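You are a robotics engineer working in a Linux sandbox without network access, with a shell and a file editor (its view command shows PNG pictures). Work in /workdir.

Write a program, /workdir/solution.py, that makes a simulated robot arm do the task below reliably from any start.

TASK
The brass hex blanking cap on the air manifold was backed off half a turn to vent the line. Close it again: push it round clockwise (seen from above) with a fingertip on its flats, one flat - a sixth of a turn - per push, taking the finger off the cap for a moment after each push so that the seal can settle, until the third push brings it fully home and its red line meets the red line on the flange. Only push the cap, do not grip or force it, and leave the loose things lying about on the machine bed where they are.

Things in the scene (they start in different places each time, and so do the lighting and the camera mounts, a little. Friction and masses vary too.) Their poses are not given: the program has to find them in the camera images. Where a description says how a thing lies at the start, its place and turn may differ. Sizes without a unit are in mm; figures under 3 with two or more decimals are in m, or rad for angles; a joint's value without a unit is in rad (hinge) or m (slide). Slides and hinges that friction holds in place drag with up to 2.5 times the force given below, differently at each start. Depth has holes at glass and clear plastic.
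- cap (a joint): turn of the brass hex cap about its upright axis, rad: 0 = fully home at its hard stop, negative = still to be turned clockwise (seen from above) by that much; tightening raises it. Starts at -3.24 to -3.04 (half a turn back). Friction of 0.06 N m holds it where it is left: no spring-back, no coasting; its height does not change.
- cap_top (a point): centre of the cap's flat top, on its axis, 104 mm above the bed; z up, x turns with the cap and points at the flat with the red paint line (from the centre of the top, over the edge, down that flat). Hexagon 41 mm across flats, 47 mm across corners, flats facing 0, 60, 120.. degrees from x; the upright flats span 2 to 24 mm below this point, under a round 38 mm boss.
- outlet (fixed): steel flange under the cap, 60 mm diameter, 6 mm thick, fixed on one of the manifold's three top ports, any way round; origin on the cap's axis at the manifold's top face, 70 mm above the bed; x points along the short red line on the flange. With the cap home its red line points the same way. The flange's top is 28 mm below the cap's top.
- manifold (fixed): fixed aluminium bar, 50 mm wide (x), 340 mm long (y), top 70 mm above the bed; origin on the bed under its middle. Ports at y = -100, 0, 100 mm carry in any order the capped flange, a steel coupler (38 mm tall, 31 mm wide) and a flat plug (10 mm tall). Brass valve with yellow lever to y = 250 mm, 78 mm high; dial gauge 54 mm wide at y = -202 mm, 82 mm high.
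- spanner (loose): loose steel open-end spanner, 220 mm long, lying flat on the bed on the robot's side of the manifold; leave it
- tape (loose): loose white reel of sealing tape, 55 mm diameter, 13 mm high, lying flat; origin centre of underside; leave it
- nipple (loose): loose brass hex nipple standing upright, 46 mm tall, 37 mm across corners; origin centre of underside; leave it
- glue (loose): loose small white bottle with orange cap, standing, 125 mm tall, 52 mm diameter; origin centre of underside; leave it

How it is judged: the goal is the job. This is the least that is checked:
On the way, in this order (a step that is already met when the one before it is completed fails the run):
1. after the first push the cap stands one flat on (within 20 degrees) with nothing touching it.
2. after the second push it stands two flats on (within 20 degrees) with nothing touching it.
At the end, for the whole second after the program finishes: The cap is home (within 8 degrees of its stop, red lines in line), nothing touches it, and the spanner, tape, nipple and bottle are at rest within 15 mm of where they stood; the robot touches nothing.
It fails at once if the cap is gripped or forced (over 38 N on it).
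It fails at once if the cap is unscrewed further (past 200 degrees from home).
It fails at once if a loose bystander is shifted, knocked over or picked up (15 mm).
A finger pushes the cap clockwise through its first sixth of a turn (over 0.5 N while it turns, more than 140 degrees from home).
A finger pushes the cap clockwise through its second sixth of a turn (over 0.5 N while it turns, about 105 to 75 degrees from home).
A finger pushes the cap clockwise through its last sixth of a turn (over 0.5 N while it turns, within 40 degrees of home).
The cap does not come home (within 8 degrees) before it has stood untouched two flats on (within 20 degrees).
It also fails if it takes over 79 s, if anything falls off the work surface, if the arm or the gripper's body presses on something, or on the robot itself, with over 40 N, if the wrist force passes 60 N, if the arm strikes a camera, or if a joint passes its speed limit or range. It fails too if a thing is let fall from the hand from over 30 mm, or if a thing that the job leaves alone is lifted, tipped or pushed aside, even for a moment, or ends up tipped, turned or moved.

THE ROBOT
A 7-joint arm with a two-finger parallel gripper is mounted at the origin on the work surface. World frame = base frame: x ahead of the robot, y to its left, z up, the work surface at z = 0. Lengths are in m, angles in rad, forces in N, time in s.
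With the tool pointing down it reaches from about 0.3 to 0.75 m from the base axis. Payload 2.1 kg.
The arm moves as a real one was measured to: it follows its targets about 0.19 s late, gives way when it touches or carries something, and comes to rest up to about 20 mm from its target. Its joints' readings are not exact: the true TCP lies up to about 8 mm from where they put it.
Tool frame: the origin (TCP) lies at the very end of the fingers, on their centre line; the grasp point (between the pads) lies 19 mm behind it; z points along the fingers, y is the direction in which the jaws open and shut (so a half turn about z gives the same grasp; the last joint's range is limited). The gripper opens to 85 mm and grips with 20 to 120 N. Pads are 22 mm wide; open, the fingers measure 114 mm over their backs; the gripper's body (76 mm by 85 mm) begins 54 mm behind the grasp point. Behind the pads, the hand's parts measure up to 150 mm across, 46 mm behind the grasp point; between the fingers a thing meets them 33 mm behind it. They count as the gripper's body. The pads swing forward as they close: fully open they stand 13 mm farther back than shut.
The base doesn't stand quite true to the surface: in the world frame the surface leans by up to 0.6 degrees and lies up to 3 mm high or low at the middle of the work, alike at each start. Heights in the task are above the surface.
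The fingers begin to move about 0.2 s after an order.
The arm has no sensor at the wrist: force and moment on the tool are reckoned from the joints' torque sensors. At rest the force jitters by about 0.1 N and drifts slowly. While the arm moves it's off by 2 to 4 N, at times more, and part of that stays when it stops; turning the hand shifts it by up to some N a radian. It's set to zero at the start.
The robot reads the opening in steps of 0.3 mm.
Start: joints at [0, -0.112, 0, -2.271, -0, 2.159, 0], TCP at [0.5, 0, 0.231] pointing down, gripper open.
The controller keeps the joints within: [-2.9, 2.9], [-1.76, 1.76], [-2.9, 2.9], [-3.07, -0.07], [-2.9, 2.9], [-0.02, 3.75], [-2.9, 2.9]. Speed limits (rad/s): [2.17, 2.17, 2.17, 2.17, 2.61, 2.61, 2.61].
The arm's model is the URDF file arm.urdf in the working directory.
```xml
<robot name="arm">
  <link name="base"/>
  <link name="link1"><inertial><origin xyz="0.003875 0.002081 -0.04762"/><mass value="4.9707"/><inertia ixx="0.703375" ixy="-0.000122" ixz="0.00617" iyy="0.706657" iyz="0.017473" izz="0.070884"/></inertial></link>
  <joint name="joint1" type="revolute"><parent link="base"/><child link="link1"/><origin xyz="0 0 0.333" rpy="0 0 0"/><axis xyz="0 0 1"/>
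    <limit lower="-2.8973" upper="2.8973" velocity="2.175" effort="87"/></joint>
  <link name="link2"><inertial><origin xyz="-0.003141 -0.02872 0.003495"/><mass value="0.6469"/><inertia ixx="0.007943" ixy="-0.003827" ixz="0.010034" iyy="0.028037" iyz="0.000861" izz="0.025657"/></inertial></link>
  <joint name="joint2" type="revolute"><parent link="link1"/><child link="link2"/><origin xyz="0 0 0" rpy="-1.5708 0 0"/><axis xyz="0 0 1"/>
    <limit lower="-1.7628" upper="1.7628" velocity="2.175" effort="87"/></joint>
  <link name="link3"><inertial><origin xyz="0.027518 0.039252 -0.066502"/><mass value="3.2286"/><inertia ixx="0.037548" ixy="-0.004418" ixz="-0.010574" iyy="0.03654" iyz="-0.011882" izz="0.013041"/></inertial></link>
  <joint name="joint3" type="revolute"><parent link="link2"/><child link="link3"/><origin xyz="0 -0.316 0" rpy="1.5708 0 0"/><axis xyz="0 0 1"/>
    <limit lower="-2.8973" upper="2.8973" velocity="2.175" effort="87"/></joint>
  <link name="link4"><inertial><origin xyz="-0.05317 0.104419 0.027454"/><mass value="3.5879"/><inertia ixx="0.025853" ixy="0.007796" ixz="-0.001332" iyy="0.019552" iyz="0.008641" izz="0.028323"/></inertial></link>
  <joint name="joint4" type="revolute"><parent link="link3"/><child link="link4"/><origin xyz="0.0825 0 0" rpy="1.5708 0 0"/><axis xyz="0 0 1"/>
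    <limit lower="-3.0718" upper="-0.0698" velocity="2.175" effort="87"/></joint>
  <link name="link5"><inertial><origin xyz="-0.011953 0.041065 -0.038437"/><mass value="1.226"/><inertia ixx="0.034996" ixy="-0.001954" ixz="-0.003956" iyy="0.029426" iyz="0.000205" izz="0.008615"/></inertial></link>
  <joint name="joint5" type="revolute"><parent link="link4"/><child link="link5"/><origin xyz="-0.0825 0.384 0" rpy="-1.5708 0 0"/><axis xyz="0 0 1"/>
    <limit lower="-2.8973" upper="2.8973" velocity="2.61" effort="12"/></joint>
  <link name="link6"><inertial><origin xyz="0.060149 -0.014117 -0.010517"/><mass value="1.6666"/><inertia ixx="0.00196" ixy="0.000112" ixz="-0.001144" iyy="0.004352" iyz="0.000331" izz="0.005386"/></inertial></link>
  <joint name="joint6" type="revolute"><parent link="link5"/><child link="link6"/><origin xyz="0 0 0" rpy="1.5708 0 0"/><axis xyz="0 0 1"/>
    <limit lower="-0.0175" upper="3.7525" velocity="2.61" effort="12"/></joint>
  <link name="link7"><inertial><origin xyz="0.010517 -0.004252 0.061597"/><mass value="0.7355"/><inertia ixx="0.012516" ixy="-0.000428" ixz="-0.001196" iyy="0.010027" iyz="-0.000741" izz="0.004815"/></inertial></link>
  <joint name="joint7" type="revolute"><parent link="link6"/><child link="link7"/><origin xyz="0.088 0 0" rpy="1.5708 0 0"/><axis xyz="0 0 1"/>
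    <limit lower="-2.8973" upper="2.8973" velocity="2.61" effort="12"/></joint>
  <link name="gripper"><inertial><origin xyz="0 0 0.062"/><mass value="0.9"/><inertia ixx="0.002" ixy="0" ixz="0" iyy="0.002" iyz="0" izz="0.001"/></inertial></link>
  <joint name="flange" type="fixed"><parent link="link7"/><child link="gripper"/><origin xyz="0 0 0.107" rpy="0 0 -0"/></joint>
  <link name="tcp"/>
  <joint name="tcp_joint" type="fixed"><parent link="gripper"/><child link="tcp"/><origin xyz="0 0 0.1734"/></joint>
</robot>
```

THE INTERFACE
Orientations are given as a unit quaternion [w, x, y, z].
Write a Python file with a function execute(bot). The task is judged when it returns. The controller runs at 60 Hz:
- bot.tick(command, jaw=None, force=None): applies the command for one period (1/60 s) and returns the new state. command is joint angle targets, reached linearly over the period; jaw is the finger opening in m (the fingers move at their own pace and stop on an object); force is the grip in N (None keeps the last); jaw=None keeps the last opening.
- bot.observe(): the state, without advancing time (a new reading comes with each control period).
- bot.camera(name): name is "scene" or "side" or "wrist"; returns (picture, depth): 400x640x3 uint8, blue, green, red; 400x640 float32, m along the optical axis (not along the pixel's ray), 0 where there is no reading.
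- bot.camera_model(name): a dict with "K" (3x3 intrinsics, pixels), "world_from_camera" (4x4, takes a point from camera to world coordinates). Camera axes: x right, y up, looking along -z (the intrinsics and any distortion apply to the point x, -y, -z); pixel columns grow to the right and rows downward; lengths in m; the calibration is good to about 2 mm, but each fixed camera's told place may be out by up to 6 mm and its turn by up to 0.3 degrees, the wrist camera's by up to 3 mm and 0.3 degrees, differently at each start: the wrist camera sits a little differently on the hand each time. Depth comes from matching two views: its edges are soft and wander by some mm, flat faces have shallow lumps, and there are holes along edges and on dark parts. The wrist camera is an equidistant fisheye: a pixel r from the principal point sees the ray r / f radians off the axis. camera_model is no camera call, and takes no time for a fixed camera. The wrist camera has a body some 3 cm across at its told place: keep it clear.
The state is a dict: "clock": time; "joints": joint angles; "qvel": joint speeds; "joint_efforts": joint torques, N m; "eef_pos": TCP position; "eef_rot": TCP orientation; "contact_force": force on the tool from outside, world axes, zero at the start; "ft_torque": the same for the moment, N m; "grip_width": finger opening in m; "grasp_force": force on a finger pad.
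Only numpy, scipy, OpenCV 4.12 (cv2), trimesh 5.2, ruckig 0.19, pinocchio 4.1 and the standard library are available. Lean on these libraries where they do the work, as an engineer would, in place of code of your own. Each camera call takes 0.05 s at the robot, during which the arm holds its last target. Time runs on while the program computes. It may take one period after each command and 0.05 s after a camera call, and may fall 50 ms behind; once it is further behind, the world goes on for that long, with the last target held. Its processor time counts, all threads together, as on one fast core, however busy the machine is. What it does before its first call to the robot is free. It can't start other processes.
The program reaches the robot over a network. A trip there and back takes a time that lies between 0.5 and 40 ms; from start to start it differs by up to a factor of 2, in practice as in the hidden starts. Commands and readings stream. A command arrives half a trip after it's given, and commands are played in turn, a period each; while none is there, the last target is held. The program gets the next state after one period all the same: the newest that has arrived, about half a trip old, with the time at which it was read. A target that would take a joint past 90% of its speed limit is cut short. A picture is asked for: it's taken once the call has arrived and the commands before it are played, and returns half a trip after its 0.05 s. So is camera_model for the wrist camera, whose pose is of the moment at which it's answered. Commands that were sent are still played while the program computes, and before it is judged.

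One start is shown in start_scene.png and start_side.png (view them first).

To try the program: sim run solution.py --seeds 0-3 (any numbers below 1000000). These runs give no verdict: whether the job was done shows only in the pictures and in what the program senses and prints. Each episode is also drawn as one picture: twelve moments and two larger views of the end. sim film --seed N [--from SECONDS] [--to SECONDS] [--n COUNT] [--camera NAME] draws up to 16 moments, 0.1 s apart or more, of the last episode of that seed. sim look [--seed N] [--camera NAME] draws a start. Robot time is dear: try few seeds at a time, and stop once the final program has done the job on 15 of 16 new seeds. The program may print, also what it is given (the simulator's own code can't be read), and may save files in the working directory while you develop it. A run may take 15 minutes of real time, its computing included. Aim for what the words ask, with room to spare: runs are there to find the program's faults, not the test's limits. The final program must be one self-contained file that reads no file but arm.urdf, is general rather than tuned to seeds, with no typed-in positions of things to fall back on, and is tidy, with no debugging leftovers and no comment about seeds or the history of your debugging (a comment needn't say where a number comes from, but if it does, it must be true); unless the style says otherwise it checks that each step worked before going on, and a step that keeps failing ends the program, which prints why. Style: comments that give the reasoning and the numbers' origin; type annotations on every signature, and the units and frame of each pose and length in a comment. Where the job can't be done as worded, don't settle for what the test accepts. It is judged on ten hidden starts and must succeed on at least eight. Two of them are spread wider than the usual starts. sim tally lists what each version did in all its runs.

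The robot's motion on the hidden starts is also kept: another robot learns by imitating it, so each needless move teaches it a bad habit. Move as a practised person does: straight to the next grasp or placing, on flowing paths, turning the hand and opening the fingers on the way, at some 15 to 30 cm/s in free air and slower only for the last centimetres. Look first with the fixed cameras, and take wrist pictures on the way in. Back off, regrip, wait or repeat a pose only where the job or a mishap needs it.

View /workdir/start_scene.png

View /workdir/start_side.png

```bash
cd /workdir; ls -la; sim --help; sim run --help; sim look --help; sim film --help; nproc; python --version
```

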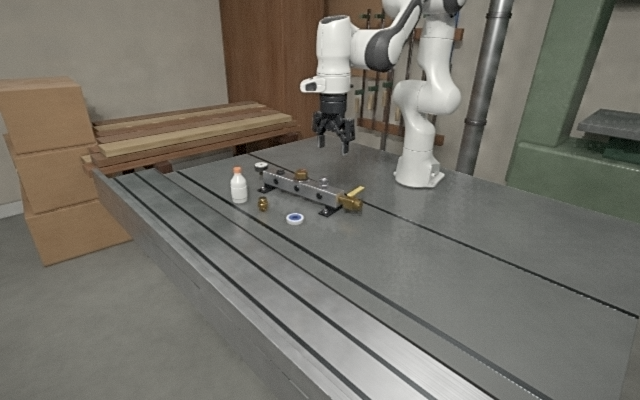

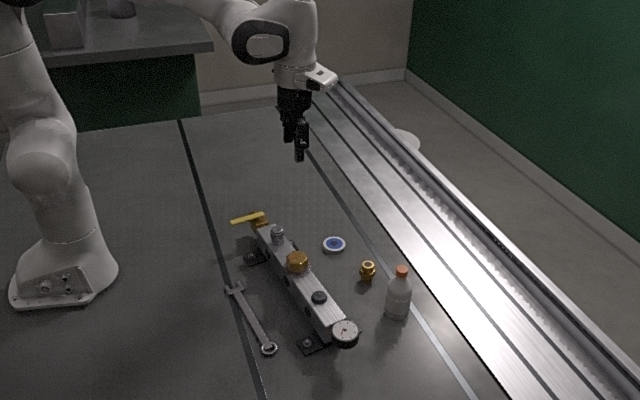

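```text
total 716
drwxr-xr-x  3 agent agent   4096 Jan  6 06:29 .
drwxr-xr-x 23 root  root    4096 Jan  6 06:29 ..
-rw-r--r--  1 agent agent   3563 Jan  1  1970 arm.urdf
drwxr-xr-x  2 agent agent   4096 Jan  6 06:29 pics
-rw-r--r--  1 agent agent 339141 Jan  1  1970 start_scene.png
-rw-r--r--  1 agent agent 376727 Jan  1  1970 start_side.png
usage: sim [-h] {run,look,film,tally} ...

positional arguments:
  {run,look,film,tally}

options:
  -h, --help            show this help message and exit
usage: sim run [-h] [--seeds SEEDS] [--film] program

positional arguments:
  program

options:
  -h, --help     show this help message and exit
  --seeds SEEDS
  --film
usage: sim look [-h] [--seed SEED] [--camera CAMERA]

options:
  -h, --help       show this help message and exit
  --seed SEED
  --camera CAMERA
usage: sim film [-h] [--seed SEED] [--from START] [--to STOP] [--n N]
                [--camera CAMERA]

options:
  -h, --help       show this help message and exit
  --seed SEED
  --from START
  --to STOP
  --n N
  --camera CAMERA
4
Python 3.13.15
```

```bash
cd /workdir; ls pics; mkdir -p data; cat > probe0.py <<'E'
import numpy as np, pickle, time, os
def execute(bot):
    s=bot.observe(); print(s)
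    d={'s':s}
    for n in ['scene','side','wrist']:
        d[n]=bot.camera(n)+(bot.camera_model(n),)
        print(n,d[n][2])
    k=len(os.listdir('data'))
    pickle.dump(d,open(f'data/start{k}.pkl','wb'))
E
sim run probe0.py --seeds 0-5; ls data pics
```

```text
seed 0: ran (1.56 s, 0.09 s of it while the program computed)
  peaks (forces smoothed over 0.04 s; joint_speed as a share of its limit): {'wrist_N': 0.04, 'joint_speed': 0.0}
  printed:
    {'clock': 0.0, 'joints': array([-1.38487567e-06, -1.02992723e-01,  2.46925847e-06, -2.27014260e+00,
           -7.59410277e-06,  2.15925867e+00,  2.66154087e-06]), 'qvel': array([-1.01929834e-03, -4.82471381e-04, -9.35715815e-04,  1.46246698e-04,
            6.66186288e-04,  1.72421047e-03,  2.88123870e-05]), 'joint_efforts': array([ 3.51411833e-02, -2.74258006e+01,  4.01199215e-02,  2.30996877e+01,
            5.68911701e-01,  2.66141654e+00, -1.91510438e-02]), 'eef_pos': array([ 4.99411032e-01, -8.92073778e-07,  2.27315687e-01]), 'eef_rot': array([ 3.28432474e-06,  9.99992216e-01,  1.32450658e-06, -3.94559120e-03]), 'contact_force': array([0., 0., 0.]), 'ft_torque': array([-0.00225132, -0.00145624, -0.00338634]), 'grasp_force': 0.0, 'grip_width': 0.085475}
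    scene {'K': array([[345.0347426 ,   0.        , 317.79153793],
           [  0.        , 345.0347426 , 198.64409235],
           [  0.        ,   0.        ,   1.        ]]), 'world_from_camera': array([[-0.71760759, -0.33228141,  0.61206896,  1.19498061],
           [ 0.69638764, -0.3538849 ,  0.62434744,  0.66149038],
           [ 0.00914292,  0.87427372,  0.48534716,  0.58320593],
           [ 0.        ,  0.        ,  0.        ,  1.        ]])}
    side {'K': array([[520.52840172,   0.        , 322.61743867],
           [  0.        , 520.52840172, 198.36890436],
           [  0.        ,   0.        ,   1.        ]]), 'world_from_camera': array([[ 0.93145242,  0.2001258 , -0.30388495,  0.18482848],
           [-0.36383641,  0.52239051, -0.77118819, -0.99102125],
           [ 0.00441196,  0.82888951,  0.55939495,  0.8035319 ],
           [ 0.        ,  0.        ,  0.        ,  1.        ]])}
    wrist {'K': array([[309.70691629,   0.        , 323.45588292],
           [  0.        , 309.70691629, 195.09332675],
           [  0.        ,   0.        ,   1.        ]]), 'world_from_camera': array([[-1.76383844e-04, -9.50736831e-01, -3.09999107e-01,
             4.19996983e-01],
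           [ 9.99999604e-01, -4.38186473e-04,  7.74893343e-04,
            -4.29438591e-03],
           [-8.72557057e-04, -3.09998848e-01,  9.50736532e-01,
             3.71115247e-01],
           [ 0.00000000e+00,  0.00000000e+00,  0.00000000e+00,
             1.00000000e+00]])}
seed 1: ran (1.53 s, 0.07 s of it while the program computed)
  peaks (forces smoothed over 0.04 s; joint_speed as a share of its limit): {'wrist_N': 0.04, 'joint_speed': 0.0}
  printed:
    {'clock': 0.0, 'joints': array([ 1.60829222e-07, -1.02991307e-01,  3.13635650e-07, -2.27014414e+00,
           -7.15746013e-06,  2.15926276e+00, -3.93657740e-07]), 'qvel': array([-0.00087899, -0.00012615,  0.00089484,  0.00097629,  0.00078663,
            0.00099591,  0.0003037 ]), 'joint_efforts': array([ 4.46255742e-02, -2.73552277e+01,  7.40468757e-02,  2.31836968e+01,
            6.31777123e-01,  2.68852147e+00, -2.02560253e-02]), 'eef_pos': array([ 4.99411373e-01, -1.08702837e-06,  2.27314638e-01]), 'eef_rot': array([ 2.98518068e-06,  9.99992218e-01,  2.43139450e-06, -3.94502455e-03]), 'contact_force': array([0., 0., 0.]), 'ft_torque': array([ 0.00334167, -0.0076456 ,  0.00226203]), 'grasp_force': 0.0, 'grip_width': 0.085475}
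    scene {'K': array([[345.0347426 ,   0.        , 317.79153793],
           [  0.        , 345.0347426 , 198.64409235],
           [  0.        ,   0.        ,   1.        ]]), 'world_from_camera': array([[-0.69970609, -0.33045558,  0.63341179,  1.19801179],
           [ 0.71439809, -0.33211598,  0.61590125,  0.63767118],
           [ 0.00683817,  0.88345803,  0.4684604 ,  0.54647164],
           [ 0.        ,  0.        ,  0.        ,  1.        ]])}
    side {'K': array([[520.52840172,   0.        , 322.61743867],
           [  0.        , 520.52840172, 198.36890436],
           [  0.        ,   0.        ,   1.        ]]), 'world_from_camera': array([[ 0.9237237 ,  0.23701482, -0.3009294 ,  0.18410861],
           [-0.38223341,  0.51875042, -0.76471931, -0.9762908 ],
           [-0.02514255,  0.82141462,  0.56977704,  0.8189697 ],
           [ 0.        ,  0.        ,  0.        ,  1.        ]])}
    wrist {'K': array([[309.70691629,   0.        , 323.45588292],
           [  0.        , 309.70691629, 195.09332675],
           [  0.        ,   0.        ,   1.        ]]), 'world_from_camera': array([[-1.75683252e-04, -9.50736876e-01, -3.09998971e-01,
             4.19997102e-01],
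           [ 9.99999604e-01, -4.37497896e-04,  7.75041927e-04,
            -4.29312189e-03],
           [-8.72484838e-04, -3.09998712e-01,  9.50736576e-01,
             3.71115546e-01],
           [ 0.00000000e+00,  0.00000000e+00,  0.00000000e+00,
             1.00000000e+00]])}
seed 2: ran (1.52 s, 0.05 s of it while the program computed)
  peaks (forces smoothed over 0.04 s; joint_speed as a share of its limit): {'wrist_N': 0.04, 'joint_speed': 0.0}
  printed:
    {'clock': 0.0, 'joints': array([ 2.24134524e-06, -1.02991254e-01,  1.30777049e-06, -2.27014274e+00,
           -8.83914997e-06,  2.15926400e+00,  6.36462074e-07]), 'qvel': array([ 5.38286056e-04,  2.56673589e-04,  4.33900520e-04, -5.53240716e-04,
            6.68181491e-04,  5.06346283e-04,  7.10782169e-06]), 'joint_efforts': array([  0.03386802, -27.42000558,  -0.03142987,  23.09891792,
             0.58824589,   2.66620622,  -0.09548677]), 'eef_pos': array([4.99412313e-01, 1.24978633e-07, 2.27315345e-01]), 'eef_rot': array([ 3.74192927e-06,  9.99992223e-01,  3.92031333e-06, -3.94373375e-03]), 'contact_force': array([0., 0., 0.]), 'ft_torque': array([ 0.00084159,  0.00439063, -0.0023913 ]), 'grasp_force': 0.0, 'grip_width': 0.085475}
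    scene {'K': array([[345.0347426 ,   0.        , 317.79153793],
           [  0.        , 345.0347426 , 198.64409235],
           [  0.        ,   0.        ,   1.        ]]), 'world_from_camera': array([[-0.71461648, -0.34352947,  0.60935276,  1.21361969],
           [ 0.69917662, -0.32362438,  0.63751025,  0.66897272],
           [-0.02180215,  0.88162053,  0.47145509,  0.56793691],
           [ 0.        ,  0.        ,  0.        ,  1.        ]])}
    side {'K': array([[520.52840172,   0.        , 322.61743867],
           [  0.        , 520.52840172, 198.36890436],
           [  0.        ,   0.        ,   1.        ]]), 'world_from_camera': array([[ 0.9236969 ,  0.21795462, -0.315087  ,  0.18126567],
           [-0.38305005,  0.54154061, -0.74833577, -0.97312615],
           [ 0.00752917,  0.81192953,  0.58370691,  0.8411714 ],
           [ 0.        ,  0.        ,  0.        ,  1.        ]])}
    wrist {'K': array([[309.70691629,   0.        , 323.45588292],
           [  0.        , 309.70691629, 195.09332675],
           [  0.        ,   0.        ,   1.        ]]), 'world_from_camera': array([[-1.76117453e-04, -9.50736802e-01, -3.09999198e-01,
             4.19997177e-01],
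           [ 9.99999604e-01, -4.37971387e-04,  7.75092755e-04,
            -4.28646289e-03],
           [-8.72679986e-04, -3.09998939e-01,  9.50736502e-01,
             3.71118388e-01],
           [ 0.00000000e+00,  0.00000000e+00,  0.00000000e+00,
             1.00000000e+00]])}
seed 3: ran (1.47 s)
  peaks (forces smoothed over 0.04 s; joint_speed as a share of its limit): {'wrist_N': 0.04, 'joint_speed': 0.0}
  printed:
    {'clock': 0.0, 'joints': array([ 7.42196010e-07, -1.02991532e-01, -2.36070349e-07, -2.27014292e+00,
           -5.07710535e-06,  2.15926194e+00,  1.12386681e-06]), 'qvel': array([ 3.74533560e-05,  4.46037393e-04, -3.30441566e-04, -3.29844734e-04,
            2.03334822e-04, -3.16177413e-04, -1.18015095e-04]), 'joint_efforts': array([ 1.05517886e-01, -2.73898685e+01,  5.41545357e-03,  2.30344671e+01,
            5.86411127e-01,  2.70716849e+00, -5.52716435e-03]), 'eef_pos': array([ 4.99411690e-01, -6.80199188e-07,  2.27315229e-01]), 'eef_rot': array([ 2.09705865e-06,  9.99992220e-01,  1.10923715e-06, -3.94470977e-03]), 'contact_force': array([0., 0., 0.]), 'ft_torque': array([-0.00222403, -0.0030918 , -0.0047279 ]), 'grasp_force': 0.0, 'grip_width': 0.085475}
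    scene {'K': array([[345.0347426 ,   0.        , 317.79153793],
           [  0.        , 345.0347426 , 198.64409235],
           [  0.        ,   0.        ,   1.        ]]), 'world_from_camera': array([[-0.71141894, -0.34011146,  0.61498559,  1.21345251],
           [ 0.7027338 , -0.33562792,  0.62731101,  0.65215399],
           [-0.00694933,  0.8784521 ,  0.47777988,  0.5702019 ],
           [ 0.        ,  0.        ,  0.        ,  1.        ]])}
    side {'K': array([[520.52840172,   0.        , 322.61743867],
           [  0.        , 520.52840172, 198.36890436],
           [  0.        ,   0.        ,   1.        ]]), 'world_from_camera': array([[ 0.92608382,  0.20637506, -0.3158767 ,  0.16437815],
           [-0.37723525,  0.5239285 , -0.76367041, -0.96716408],
           [ 0.00789428,  0.82638263,  0.56305366,  0.80422576],
           [ 0.        ,  0.        ,  0.        ,  1.        ]])}
    wrist {'K': array([[309.70691629,   0.        , 323.45588292],
           [  0.        , 309.70691629, 195.09332675],
           [  0.        ,   0.        ,   1.        ]]), 'world_from_camera': array([[-1.75843003e-04, -9.50736793e-01, -3.09999225e-01,
             4.19997542e-01],
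           [ 9.99999604e-01, -4.37667117e-04,  7.75044835e-04,
            -4.29180445e-03],
           [-8.72540108e-04, -3.09998966e-01,  9.50736493e-01,
             3.71115215e-01],
           [ 0.00000000e+00,  0.00000000e+00,  0.00000000e+00,
             1.00000000e+00]])}
seed 4: ran (1.47 s)
  peaks (forces smoothed over 0.04 s; joint_speed as a share of its limit): {'wrist_N': 0.04, 'joint_speed': 0.0}
  printed:
    {'clock': 0.0, 'joints': array([ 5.25098317e-07, -1.02991242e-01,  8.71289799e-07, -2.27014168e+00,
           -6.83502677e-06,  2.15926184e+00, -2.23040023e-06]), 'qvel': array([-3.37234275e-04, -5.11178625e-04, -5.81581074e-04,  3.72532158e-04,
            5.71322721e-04,  7.54200887e-05, -1.20502808e-04]), 'joint_efforts': array([ 5.91943235e-02, -2.74771205e+01, -2.03741654e-02,  2.31118602e+01,
            5.54306651e-01,  2.75911397e+00, -1.12583037e-01]), 'eef_pos': array([ 4.99412161e-01, -5.74691994e-07,  2.27315632e-01]), 'eef_rot': array([ 2.87829479e-06,  9.99992221e-01,  3.71910396e-06, -3.94428791e-03]), 'contact_force': array([0., 0., 0.]), 'ft_torque': array([ 0.00878169, -0.00630738,  0.00943053]), 'grasp_force': 0.0, 'grip_width': 0.085475}
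    scene {'K': array([[345.0347426 ,   0.        , 317.79153793],
           [  0.        , 345.0347426 , 198.64409235],
           [  0.        ,   0.        ,   1.        ]]), 'world_from_camera': array([[-0.69846025, -0.33288793,  0.63351315,  1.21012148],
           [ 0.71561436, -0.31618591,  0.62283429,  0.67714528],
           [-0.00702609,  0.8883761 ,  0.45906267,  0.5701939 ],
           [ 0.        ,  0.        ,  0.        ,  1.        ]])}
    side {'K': array([[520.52840172,   0.        , 322.61743867],
           [  0.        , 520.52840172, 198.36890436],
           [  0.        ,   0.        ,   1.        ]]), 'world_from_camera': array([[ 0.943463  ,  0.19262871, -0.26976238,  0.19947029],
           [-0.33146046,  0.53990215, -0.77371806, -1.00450167],
           [-0.00339503,  0.81938992,  0.57322651,  0.83333903],
           [ 0.        ,  0.        ,  0.        ,  1.        ]])}
    wrist {'K': array([[309.70691629,   0.        , 323.45588292],
           [  0.        , 309.70691629, 195.09332675],
           [  0.        ,   0.        ,   1.        ]]), 'world_from_camera': array([[-1.75843003e-04, -9.50736793e-01, -3.09999225e-01,
             4.19996908e-01],
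           [ 9.99999604e-01, -4.37667117e-04,  7.75044835e-04,
            -4.29469504e-03],
           [-8.72540108e-04, -3.09998966e-01,  9.50736493e-01,
             3.71115384e-01],
           [ 0.00000000e+00,  0.00000000e+00,  0.00000000e+00,
             1.00000000e+00]])}
seed 5: ran (1.47 s)
  peaks (forces smoothed over 0.04 s; joint_speed as a share of its limit): {'wrist_N': 0.04, 'joint_speed': 0.0}
  printed:
    {'clock': 0.0, 'joints': array([ 8.58642088e-07, -1.02992880e-01,  4.69373132e-07, -2.27014527e+00,
           -6.54139553e-06,  2.15925990e+00, -2.69855977e-06]), 'qvel': array([-0.00053043, -0.00093561,  0.00015067,  0.00013129,  0.00062626,
           -0.0009425 , -0.00067679]), 'joint_efforts': array([ 8.86300931e-02, -2.74942615e+01,  4.43069929e-02,  2.30019828e+01,
            5.41571608e-01,  2.64867956e+00,  9.64867963e-03]), 'eef_pos': array([ 4.99410247e-01, -5.49271402e-07,  2.27314666e-01]), 'eef_rot': array([ 2.73478181e-06,  9.99992214e-01,  3.83816575e-06, -3.94623779e-03]), 'contact_force': array([0., 0., 0.]), 'ft_torque': array([-0.00074215,  0.00198651,  0.0031844 ]), 'grasp_force': 0.0, 'grip_width': 0.085475}
    scene {'K': array([[345.0347426 ,   0.        , 317.79153793],
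           [  0.        , 345.0347426 , 198.64409235],
           [  0.        ,   0.        ,   1.        ]]), 'world_from_camera': array([[-0.73063106, -0.30594416,  0.61039039,  1.201362  ],
           [ 0.6824501 , -0.35470347,  0.63909883,  0.64851613],
           [ 0.02097904,  0.88350644,  0.46794899,  0.57061062],
           [ 0.        ,  0.        ,  0.        ,  1.        ]])}
    side {'K': array([[520.52840172,   0.        , 322.61743867],
           [  0.        , 520.52840172, 198.36890436],
           [  0.        ,   0.        ,   1.        ]]), 'world_from_camera': array([[ 0.92129766,  0.23495987, -0.30984591,  0.16645447],
           [-0.38808303,  0.50528248, -0.77076661, -0.97882738],
           [-0.02453951,  0.83035142,  0.55669951,  0.8230474 ],
           [ 0.        ,  0.        ,  0.        ,  1.        ]])}
    wrist {'K': array([[309.70691629,   0.        , 323.45588292],
           [  0.        , 309.70691629, 195.09332675],
           [  0.        ,   0.        ,   1.        ]]), 'world_from_camera': array([[-1.75843003e-04, -9.50736793e-01, -3.09999225e-01,
             4.19997246e-01],
           [ 9.99999604e-01, -4.37667117e-04,  7.75044835e-04,
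            -4.28715084e-03],
           [-8.72540108e-04, -3.09998966e-01,  9.50736493e-01,
             3.71117985e-01],
           [ 0.00000000e+00,  0.00000000e+00,  0.00000000e+00,
             1.00000000e+00]])}
6 run
data:
start0.pkl
start1.pkl
start2.pkl
start3.pkl
start4.pkl
start5.pkl

pics:
```

```bash
cd /workdir; cat > v0.py <<'E'
import pickle,cv2,numpy as np
W=[];S=[]
for k in range(6):
    d=pickle.load(open(f'data/start{k}.pkl','rb'))
    W.append(d['wrist'][0]); S.append(d['side'][0])
g=lambda L:np.vstack([np.hstack(L[i:i+2]) for i in (0,2,4)])
cv2.imwrite('w.png',g(W));cv2.imwrite('s.png',g(S))
d=pickle.load(open(f'data/start0.pkl','rb'))
dd=[cv2.applyColorMap(np.clip(d[n][1]/m*255,0,255).astype('u1'),cv2.COLORMAP_TURBO) for n,m in(('wrist',.45),('side',1.6))]
cv2.imwrite('d.png',np.hstack(dd))
E
python v0.py
```

View /workdir/w.png

View /workdir/s.png

View /workdir/d.png

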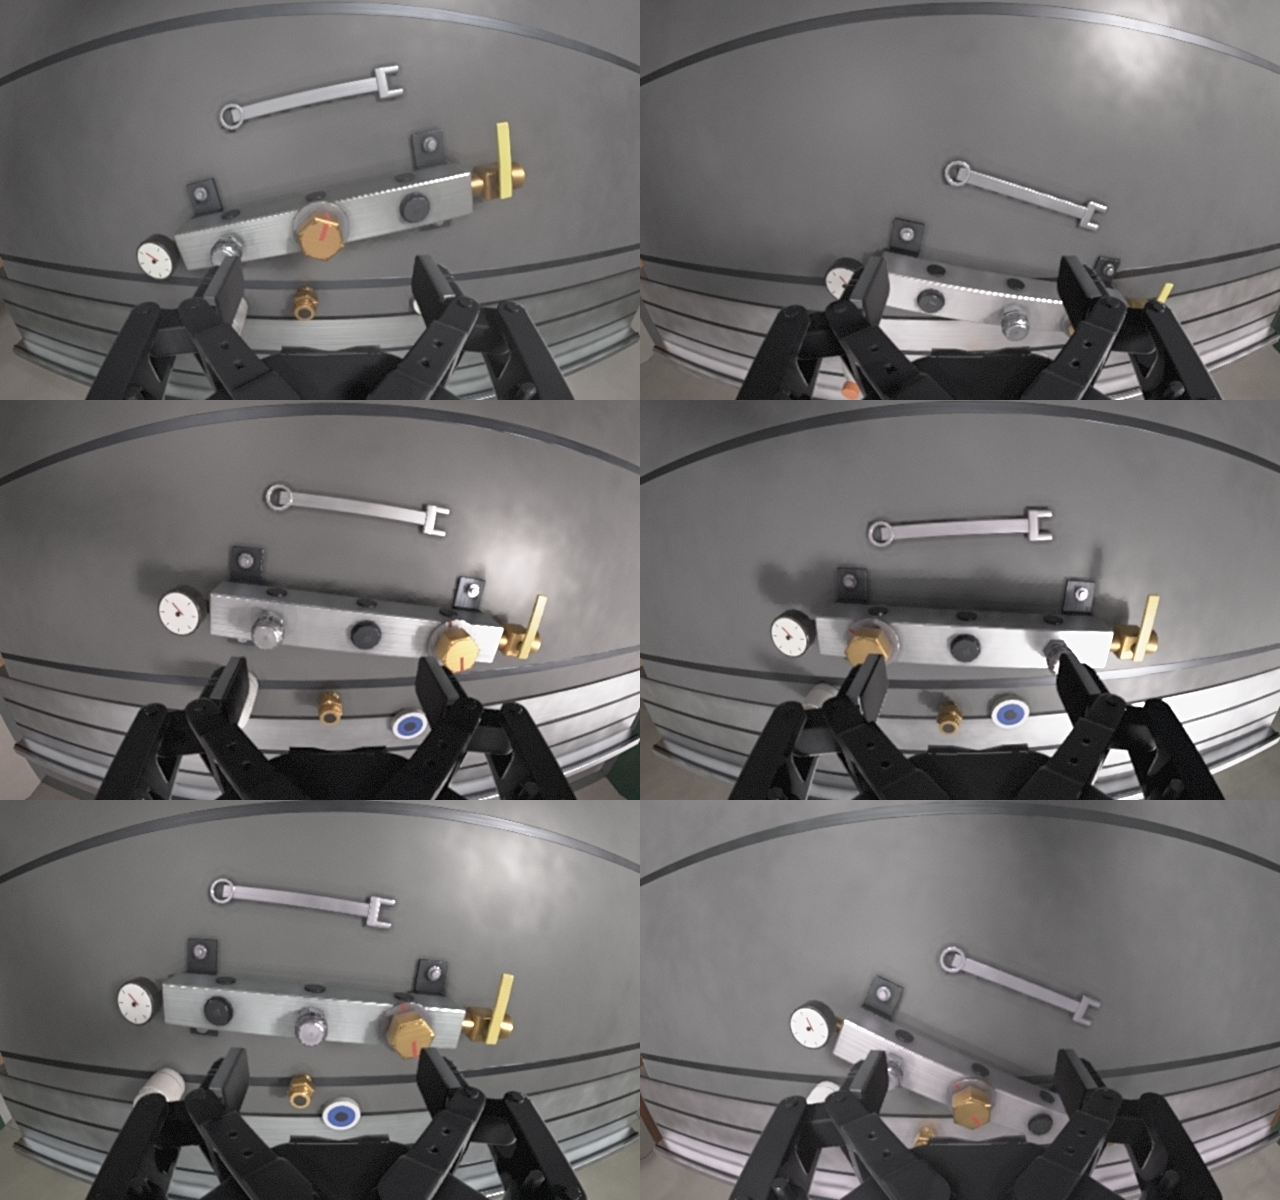

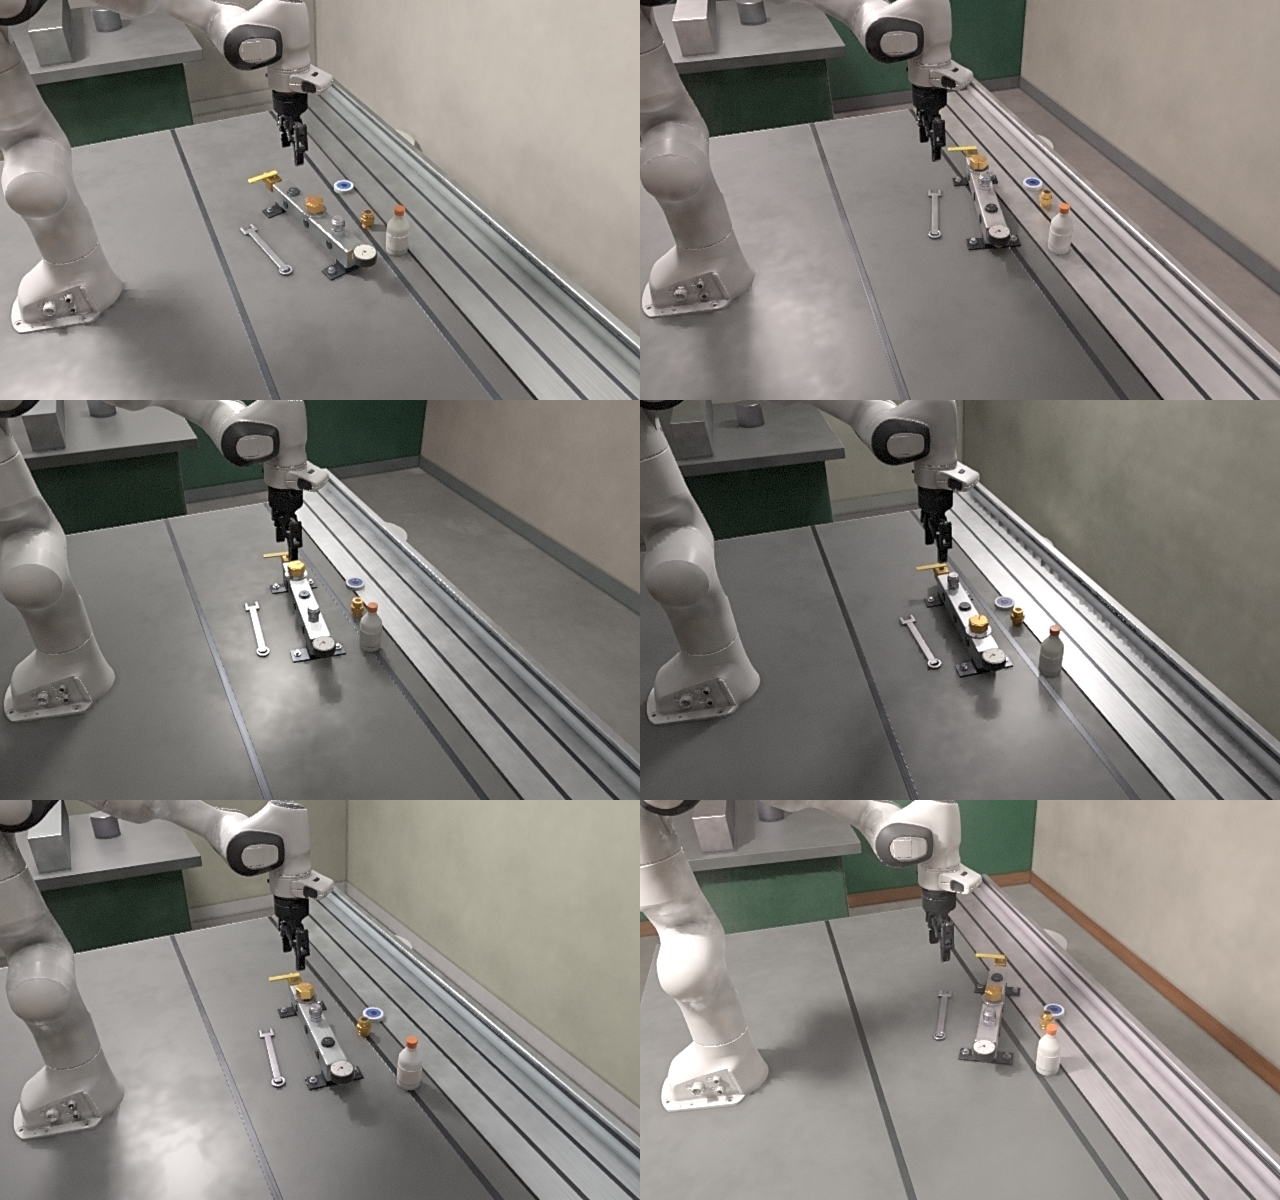

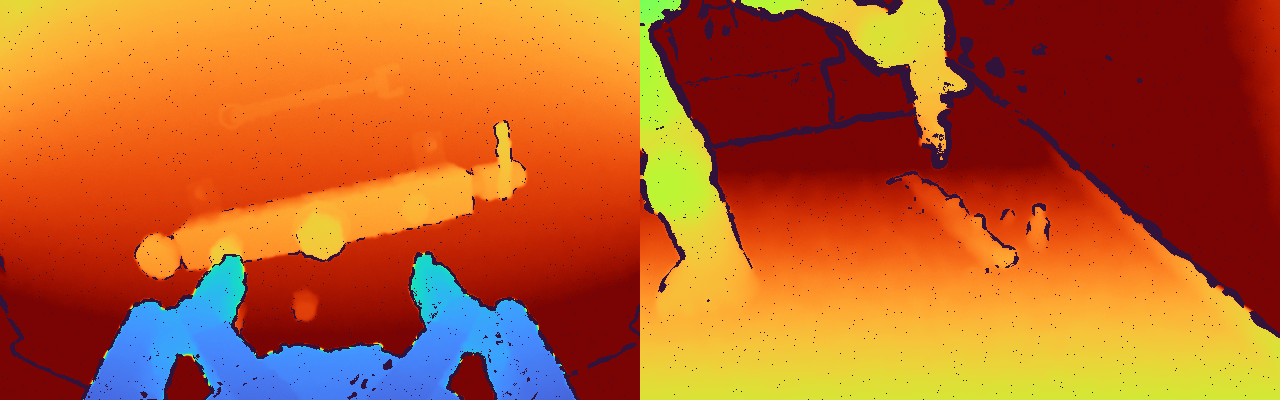

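```bash
cd /workdir; cat > v1.py <<'E'
import pickle,cv2,numpy as np
from scipy import ndimage
def cloud(depth,m,fish):
    K=m['K'];v,u=np.mgrid[:400,:640]
    x=(u-K[0,2])/K[0,0];y=(v-K[1,2])/K[1,1]
    if fish:
        r=np.hypot(x,y)+1e-9;s=np.tan(r)/r;x=x*s;y=y*s
    P=np.stack([x*depth,-y*depth,-depth],-1);T=m['world_from_camera']
    return P@T[:3,:3].T+T[:3,3]
rows=[]
for k in range(6):
    d=pickle.load(open(f'data/start{k}.pkl','rb'));row=[]
    for n in['side','scene','wrist']:
        im,de,m=d[n];P=cloud(de,m,n=='wrist');h=cv2.cvtColor(im,cv2.COLOR_BGR2HSV)
        ok=(de>0)&(h[...,1]>70)&(h[...,0]>4)&(h[...,0]<35)&(P[...,2]>0.03)&(P[...,2]<.14)&(np.hypot(P[...,0],P[...,1])<.9)&(P[...,0]>.25)
        L,N=ndimage.label(ok);best=None
        for i in range(1,N+1):
            w=L==i
            if w.sum()<12:continue
            p=P[w];z=np.percentile(p[:,2],[20,50,90])
            print(k,n,w.sum(),np.median(p[:,:2],0).round(3),z.round(3),np.median(h[w],0))
            if .09<z[2]<.115 and np.median(h[w][:,0])>12 and (best is None or w.sum()>best[0]):best=(w.sum(),np.argwhere(w).mean(0).astype(int))
        c=best[1] if best else (200,320)
        row.append(cv2.resize(im[c[0]-40:c[0]+40,c[1]-40:c[1]+40],None,fx=3,fy=3,interpolation=cv2.INTER_CUBIC))
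    rows.append(np.vstack(row))
cv2.imwrite('c.png',np.hstack(rows))
E
python v1.py
```

View /workdir/c.png

```text
0 side 154 [0.493 0.199] [0.042 0.054 0.059] [ 17.  132.  128.5]
0 side 220 [ 0.539 -0.012] [0.074 0.084 0.094] [ 16.  128.  158.5]
0 side 73 [ 0.701 -0.136] [0.09  0.101 0.112] [ 10. 140. 137.]
0 side 18 [ 0.56  -0.174] [0.047 0.052 0.06 ] [ 17.  77. 101.]
0 scene 33 [ 0.7   -0.146] [0.105 0.111 0.115] [ 10. 120. 139.]
0 scene 140 [ 0.552 -0.001] [0.077 0.086 0.096] [ 18.  106.  135.5]
0 scene 363 [0.51  0.201] [0.04  0.05  0.065] [ 18. 114. 112.]
0 scene 39 [ 0.681 -0.025] [0.031 0.034 0.037] [ 17. 101. 142.]
0 wrist 1809 [0.496 0.188] [0.064 0.07  0.083] [ 22.  93. 171.]
0 wrist 1544 [ 0.546 -0.007] [0.108 0.111 0.112] [ 16. 109. 183.]
0 wrist 441 [ 0.673 -0.029] [0.038 0.045 0.055] [ 15. 103. 125.]
1 side 321 [0.686 0.159] [0.06  0.079 0.095] [ 17. 123. 162.]
1 side 51 [0.816 0.006] [0.032 0.035 0.041] [ 17. 126. 176.]
1 side 92 [ 0.771 -0.153] [0.081 0.102 0.116] [ 10.  129.5 159. ]
1 scene 45 [ 0.754 -0.171] [0.082 0.112 0.12 ] [ 11. 101. 174.]
1 scene 212 [0.686 0.157] [0.086 0.098 0.107] [ 19.  98. 162.]
1 scene 74 [0.82  0.018] [0.033 0.039 0.046] [ 19.   92.5 169. ]
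1 scene 530 [0.71  0.261] [0.051 0.06  0.073] [ 20.   94.  153.5]
1 wrist 135 [0.658 0.274] [0.063 0.077 0.081] [ 25.  91. 230.]
1 wrist 85 [0.691 0.25 ] [0.041 0.046 0.061] [18. 93. 96.]
1 wrist 188 [ 0.772 -0.155] [0.126 0.132 0.135] [ 10. 128. 195.]
2 side 44 [0.571 0.259] [0.046 0.059 0.084] [ 19.5  98.5 144. ]
2 side 176 [0.564 0.126] [0.085 0.096 0.108] [ 19.  109.  126.5]
2 side 15 [0.695 0.015] [0.034 0.039 0.043] [ 18. 106. 178.]
2 side 48 [ 0.686 -0.004] [0.032 0.035 0.043] [ 18.  176.  102.5]
2 side 65 [ 0.664 -0.12 ] [0.104 0.112 0.12 ] [ 10. 114. 104.]
2 scene 26 [ 0.656 -0.123] [0.103 0.109 0.113] [ 11.  113.5 182.5]
2 scene 184 [0.568 0.149] [0.077 0.087 0.096] [ 17. 104. 171.]
2 scene 31 [0.683 0.009] [0.032 0.036 0.04 ] [ 18. 105. 156.]
2 scene 408 [0.581 0.252] [0.04  0.048 0.061] [ 19. 111. 154.]
2 wrist 955 [0.579 0.242] [0.061 0.067 0.081] [ 17. 107. 153.]
2 wrist 1181 [0.567 0.132] [0.098 0.108 0.11 ] [ 18.  95. 226.]
2 wrist 428 [0.685 0.003] [0.036 0.044 0.053] [ 16. 104. 133.]
3 side 131 [0.575 0.206] [0.048 0.053 0.068] [ 18. 109. 149.]
3 side 251 [ 0.555 -0.107] [0.08  0.089 0.1  ] [ 18. 114. 140.]
3 side 43 [ 0.69  -0.217] [0.099 0.105 0.113] [  9. 138.  80.]
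3 scene 14 [ 0.687 -0.218] [0.106 0.111 0.115] [ 11.  117.5 211. ]
3 scene 152 [ 0.565 -0.096] [0.079 0.09  0.1  ] [ 17.  108.  124.5]
3 scene 40 [ 0.706 -0.023] [0.033 0.036 0.04 ] [ 19.  99. 158.]
3 scene 428 [0.588 0.206] [0.041 0.051 0.064] [ 19. 111. 131.]
3 wrist 32 [0.527 0.209] [0.058 0.072 0.078] [ 20.   76.5 161.5]
3 wrist 642 [0.575 0.195] [0.055 0.063 0.074] [ 17. 105. 106.]
3 wrist 1024 [ 0.558 -0.102] [0.1   0.109 0.112] [ 17. 108. 160.]
3 wrist 91 [0.58  0.239] [0.056 0.061 0.064] [ 18. 106. 129.]
3 wrist 14 [0.595 0.234] [0.062 0.065 0.068] [ 19.   78.  187.5]
3 wrist 371 [ 0.702 -0.024] [0.036 0.044 0.053] [ 16. 109. 105.]
4 side 393 [0.546 0.092] [0.068 0.085 0.103] [ 19. 121. 161.]
4 side 49 [0.524 0.245] [0.041 0.049 0.056] [ 22.  82. 228.]
4 side 60 [ 0.651 -0.033] [0.033 0.038 0.046] [ 18.  125.5 135. ]
4 side 72 [ 0.667 -0.242] [0.106 0.115 0.122] [  9.  139.5 125. ]
4 scene 12 [ 0.676 -0.246] [0.116 0.119 0.122] [  9.5 119.  175.5]
4 scene 155 [0.561 0.085] [0.086 0.095 0.106] [ 18. 108. 152.]
4 scene 75 [ 0.667 -0.034] [0.034 0.039 0.049] [ 19. 103. 150.]
4 scene 439 [0.57  0.189] [0.047 0.059 0.071] [ 20. 109. 126.]
4 wrist 1553 [0.551 0.192] [0.057 0.064 0.078] [ 20. 103. 144.]
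4 wrist 1414 [0.548 0.079] [0.099 0.105 0.106] [ 18. 112. 178.]
4 wrist 393 [ 0.659 -0.034] [0.034 0.043 0.05 ] [ 18. 100. 152.]
5 side 80 [0.724 0.18 ] [0.052 0.058 0.063] [ 16.  113.5 136.5]
5 side 255 [ 0.627 -0.01 ] [0.084 0.093 0.102] [ 17. 113. 154.]
5 side 44 [ 0.752 -0.078] [0.033 0.037 0.043] [ 17.  113.  183.5]
5 side 57 [ 0.681 -0.216] [0.105 0.111 0.119] [  9. 136. 235.]
5 scene 30 [ 0.679 -0.216] [0.112 0.12  0.127] [  9.   98.5 122.5]
5 scene 143 [0.642 0.012] [0.091 0.1   0.106] [ 16. 103. 120.]
5 scene 75 [ 0.76  -0.057] [0.035 0.041 0.047] [ 18. 100. 122.]
5 scene 458 [0.736 0.198] [0.052 0.063 0.076] [ 18.  97. 130.]
5 wrist 13 [ 0.556 -0.151] [0.053 0.056 0.057] [16. 80. 80.]
5 wrist 1187 [0.634 0.004] [0.098 0.107 0.109] [ 16. 108. 144.]
5 wrist 56 [ 0.753 -0.065] [0.032 0.036 0.056] [ 16.   99.  152.5]
```

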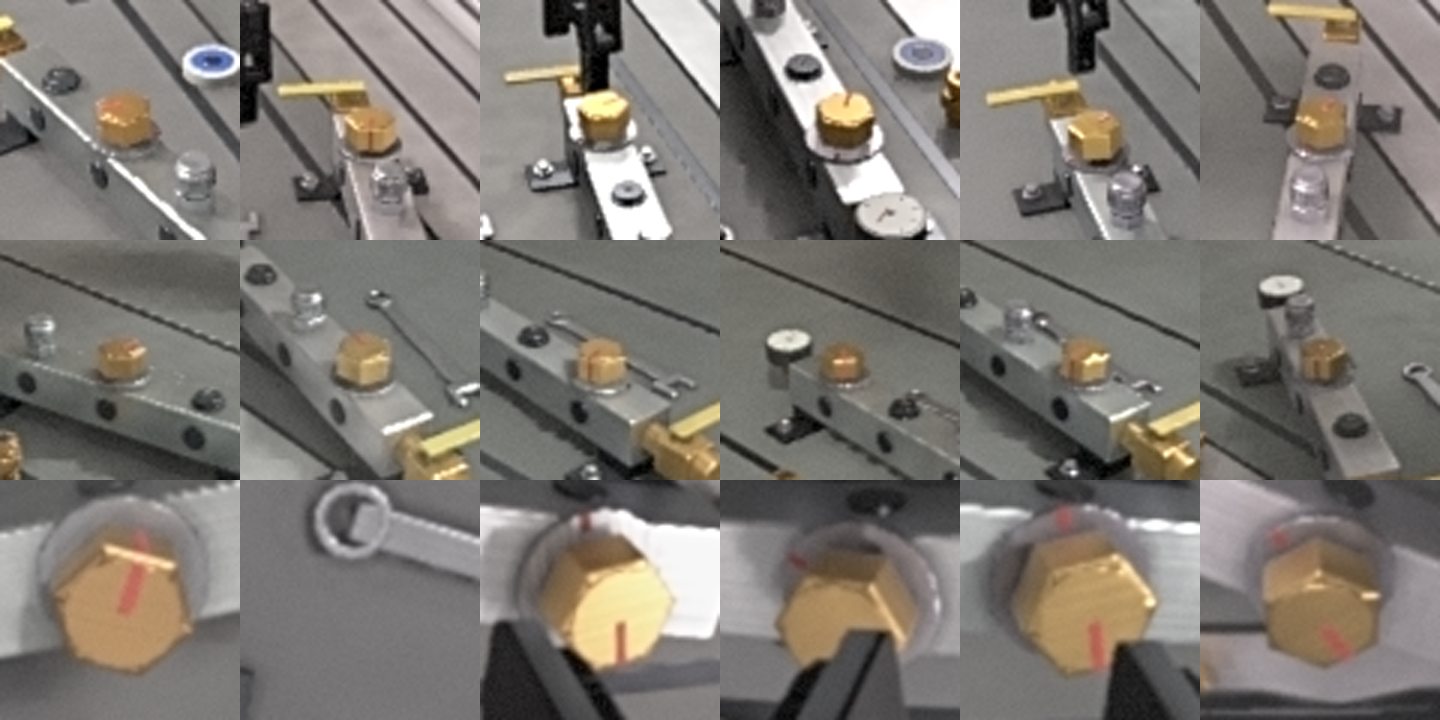

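```bash
cd /workdir; cat > lib.py <<'E'
import numpy as np, pickle, os, cv2, pinocchio as pin
from scipy import ndimage
from scipy.spatial.transform import Rotation as Rot
model=pin.buildModelFromUrdf('arm.urdf');data=model.createData();TCP=model.getFrameId('tcp')
def fk(q):
    pin.framesForwardKinematics(model,data,q);return data.oMf[TCP].homogeneous.copy()
def jac(q): return pin.computeFrameJacobian(model,data,q,TCP,pin.LOCAL_WORLD_ALIGNED)
def Rdown(y): c,s=np.cos(y),np.sin(y);return np.array([[c,s,0],[s,-c,0],[0,0,-1.]])
def ik(p,yaw,q):
    q=q.copy()
    for _ in range(4):
        T=fk(q);e=np.r_[p-T[:3,3],pin.log3(Rdown(yaw)@T[:3,:3].T)]
        J=jac(q);idx=[0,1,3,4,5,6];q[idx]+=np.linalg.solve(J[:,idx],e)
    return q
def cloud(depth,m,fish):
    K=m['K'];v,u=np.mgrid[:400,:640]
    x=(u-K[0,2])/K[0,0];y=(v-K[1,2])/K[1,1]
    if fish:
        r=np.hypot(x,y)+1e-9;s=np.tan(r)/r;x=x*s;y=y*s
    P=np.stack([x*depth,-y*depth,-depth],-1);T=m['world_from_camera']
    return P@T[:3,:3].T+T[:3,3]
def coarse(bot):
    out=[]
    for n in['side','scene']:
        im,de=bot.camera(n);m=bot.camera_model(n);P=cloud(de,m,False);h=cv2.cvtColor(im,cv2.COLOR_BGR2HSV)
        ok=(de>0)&(h[...,1]>70)&(h[...,0]>13)&(h[...,0]<35)&(P[...,2]>0.082)&(P[...,2]<.115)&(np.hypot(P[...,0],P[...,1])<.9)&(P[...,0]>.25)
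        L,N=ndimage.label(ok);i=np.argmax(np.bincount(L[ok]));out.append(np.median(P[L==i],0))
    return np.mean(out,0)
E
cat > probe1_body.py <<'E'
def execute(bot):
    c=coarse(bot);print(c)
    log=[];pics=[]
    st={'q':np.array([0,-0.112,0,-2.271,0,2.159,0.]),'x':np.array([.5,0,.231,0.]),'jaw':.085}
    def tick():
        s=bot.tick(st['q'],st['jaw'],120);log.append((st['q'].copy(),st['x'].copy(),s));return s
    def move(x,T,hold=0.):
        x0=st['x'].copy();n=int(T*60)
        for i in range(1,n+1):
            u=i/n;u=u**3*(10-15*u+6*u*u);st['x']=x0+(np.array(x)-x0)*u;st['q']=ik(st['x'][:3],st['x'][3],st['q']);tick()
        for i in range(int(hold*60)):tick()
    def pic():
        s0=bot.observe();im,de=bot.camera('wrist');s1=bot.observe();m=bot.camera_model('wrist');s2=bot.observe();pics.append((im,de,m,s0,s1,s2))
        print(s0['clock'],s1['clock'],s2['clock'],(s2['eef_pos']-st['x'][:3]).round(4),s2['contact_force'].round(1),s2['grip_width'])
    st['jaw']=.066
    move([c[0],c[1],.17,.8],1.3,1.);pic()
    move([c[0],c[1],.135,1.3],.7,1.);pic()
    for d in[(0.02,0),(-.02,0),(0,0),(0,.02),(0,-.02),(0,0)]:
        move([c[0]+d[0],c[1]+d[1],.135,1.3],1.2,.4);pic()
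    for y in[.3,-.7,-1.7]:
        move([c[0],c[1],.135,y],1.,.6);pic()
    st['jaw']=.085;move(st['x'],.1,.8);pic()
    st['jaw']=.0;move([c[0],c[1],.15,-1.7],.5,1.2);pic()
    pickle.dump((log,pics),open(f'data/p1_{len(os.listdir("data"))}.pkl','wb'))
E
cat lib.py probe1_body.py > probe1.py; sim run probe1.py --seeds 1-2; ls data pics
```

```text
seed 1: ran (23.4 s, 0.14 s of it while the program computed)
  peaks (forces smoothed over 0.04 s; joint_speed as a share of its limit): {'wrist_N': 0.65, 'joint_speed': 0.67}
  printed:
    [ 0.54465506 -0.00499699  0.09114771]
    2.4583 2.525 2.525 [-0.0065  0.0022 -0.0052] [1.1 2.1 1.1] 0.06597499999999999
    4.225 4.2833 4.2833 [-0.0024  0.0019 -0.0054] [0.9 4.6 0.2] 0.06597499999999999
    5.8833 5.9417 5.95 [-0.0057  0.0018 -0.0047] [0.  4.5 1.2] 0.06597499999999999
    7.55 7.6083 7.6167 [ 0.0021  0.0019 -0.0076] [1.8 3.9 0.5] 0.06597499999999999
    9.2167 9.275 9.2833 [-0.0063  0.0019 -0.0045] [0.3 4.  1.1] 0.06597499999999999
    10.8833 10.95 10.95 [-0.0063 -0.0036 -0.0043] [1.7 3.  0.8] 0.06597499999999999
    12.55 12.6167 12.6167 [-0.0063  0.0023 -0.0043] [1.7 3.1 0.3] 0.06597499999999999
    14.2167 14.275 14.275 [-0.0058 -0.0033 -0.0043] [ 2.   3.3 -0.2] 0.06597499999999999
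    15.875 15.9333 15.9417 [-0.0058 -0.0022 -0.0043] [ 0.9  0.  -0.7] 0.06597499999999999
    17.5417 17.6 17.6083 [-0.0058 -0.0022 -0.0043] [-2.2 -0.1  0.4] 0.06597499999999999
    19.2083 19.2667 19.275 [-0.0058 -0.0022 -0.0043] [-3.1 -0.2 -0.1] 0.06597499999999999
    20.175 20.2417 20.2417 [-0.0058 -0.0022 -0.0043] [-3.2 -0.4 -0.2] 0.08514999999999999
    21.9417 22.0083 22.0083 [ 0.0029 -0.0023 -0.0114] [-3.7 -0.5  0.1] 0.0
seed 2: ran (23.29 s, 0.15 s of it while the program computed)
  peaks (forces smoothed over 0.04 s; joint_speed as a share of its limit): {'wrist_N': 0.96, 'joint_speed': 0.67}
  printed:
    [0.5651269  0.13600462 0.09352456]
    2.475 2.525 2.5333 [-0.0056 -0.0017 -0.0056] [-0.2 -0.5 -0.5] 0.06597499999999999
    4.2333 4.2833 4.2833 [-0.0021 -0.0008 -0.0055] [ 1.5 -0.4  1.5] 0.06597499999999999
    5.8833 5.9417 5.9417 [-0.0058  0.0012 -0.0047] [-0.5  0.4  1.5] 0.06597499999999999
    7.5417 7.6 7.6 [ 0.003  -0.0017 -0.0078] [-0.3  1.   0.7] 0.06597499999999999
    9.2 9.25 9.2583 [-0.0065  0.0008 -0.0044] [-0.3 -0.   0.2] 0.06597499999999999
    10.8583 10.9083 10.9167 [-0.0042 -0.0048 -0.0045] [ 0.  -1.2 -0.8] 0.06597499999999999
    12.5167 12.5667 12.5667 [ 0.0028  0.0021 -0.0053] [ 1.2  0.1 -0.2] 0.06597499999999999
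    14.1667 14.225 14.225 [-0.0004 -0.0035 -0.0053] [ 0.9 -0.8 -0.4] 0.06597499999999999
    15.825 15.8833 15.8833 [-0.0006 -0.0027 -0.0053] [0.  0.1 0.3] 0.06597499999999999
    17.4833 17.5333 17.5417 [-0.0006 -0.0026 -0.0053] [-0.5 -2.5 -0.9] 0.06597499999999999
    19.1417 19.1917 19.2 [-0.0006 -0.0026 -0.0053] [-1.5 -0.6  0.2] 0.06597499999999999
    20.1 20.15 20.15 [-0.0006 -0.0026 -0.0053] [-1.4 -0.5 -0.2] 0.08514999999999999
    21.85 21.9083 21.9083 [ 0.0037 -0.0016 -0.011 ] [-1.7 -0.3 -1.3] 0.0
seed 1 drawn, picture: /workdir/pics/film_8_1.png
seed 2 drawn, picture: /workdir/pics/film_8_2.png
2 run
data:
p1_6.pkl
p1_7.pkl
start0.pkl
start1.pkl
start2.pkl
start3.pkl
start4.pkl
start5.pkl

pics:
film_8_1.png
film_8_2.png
```

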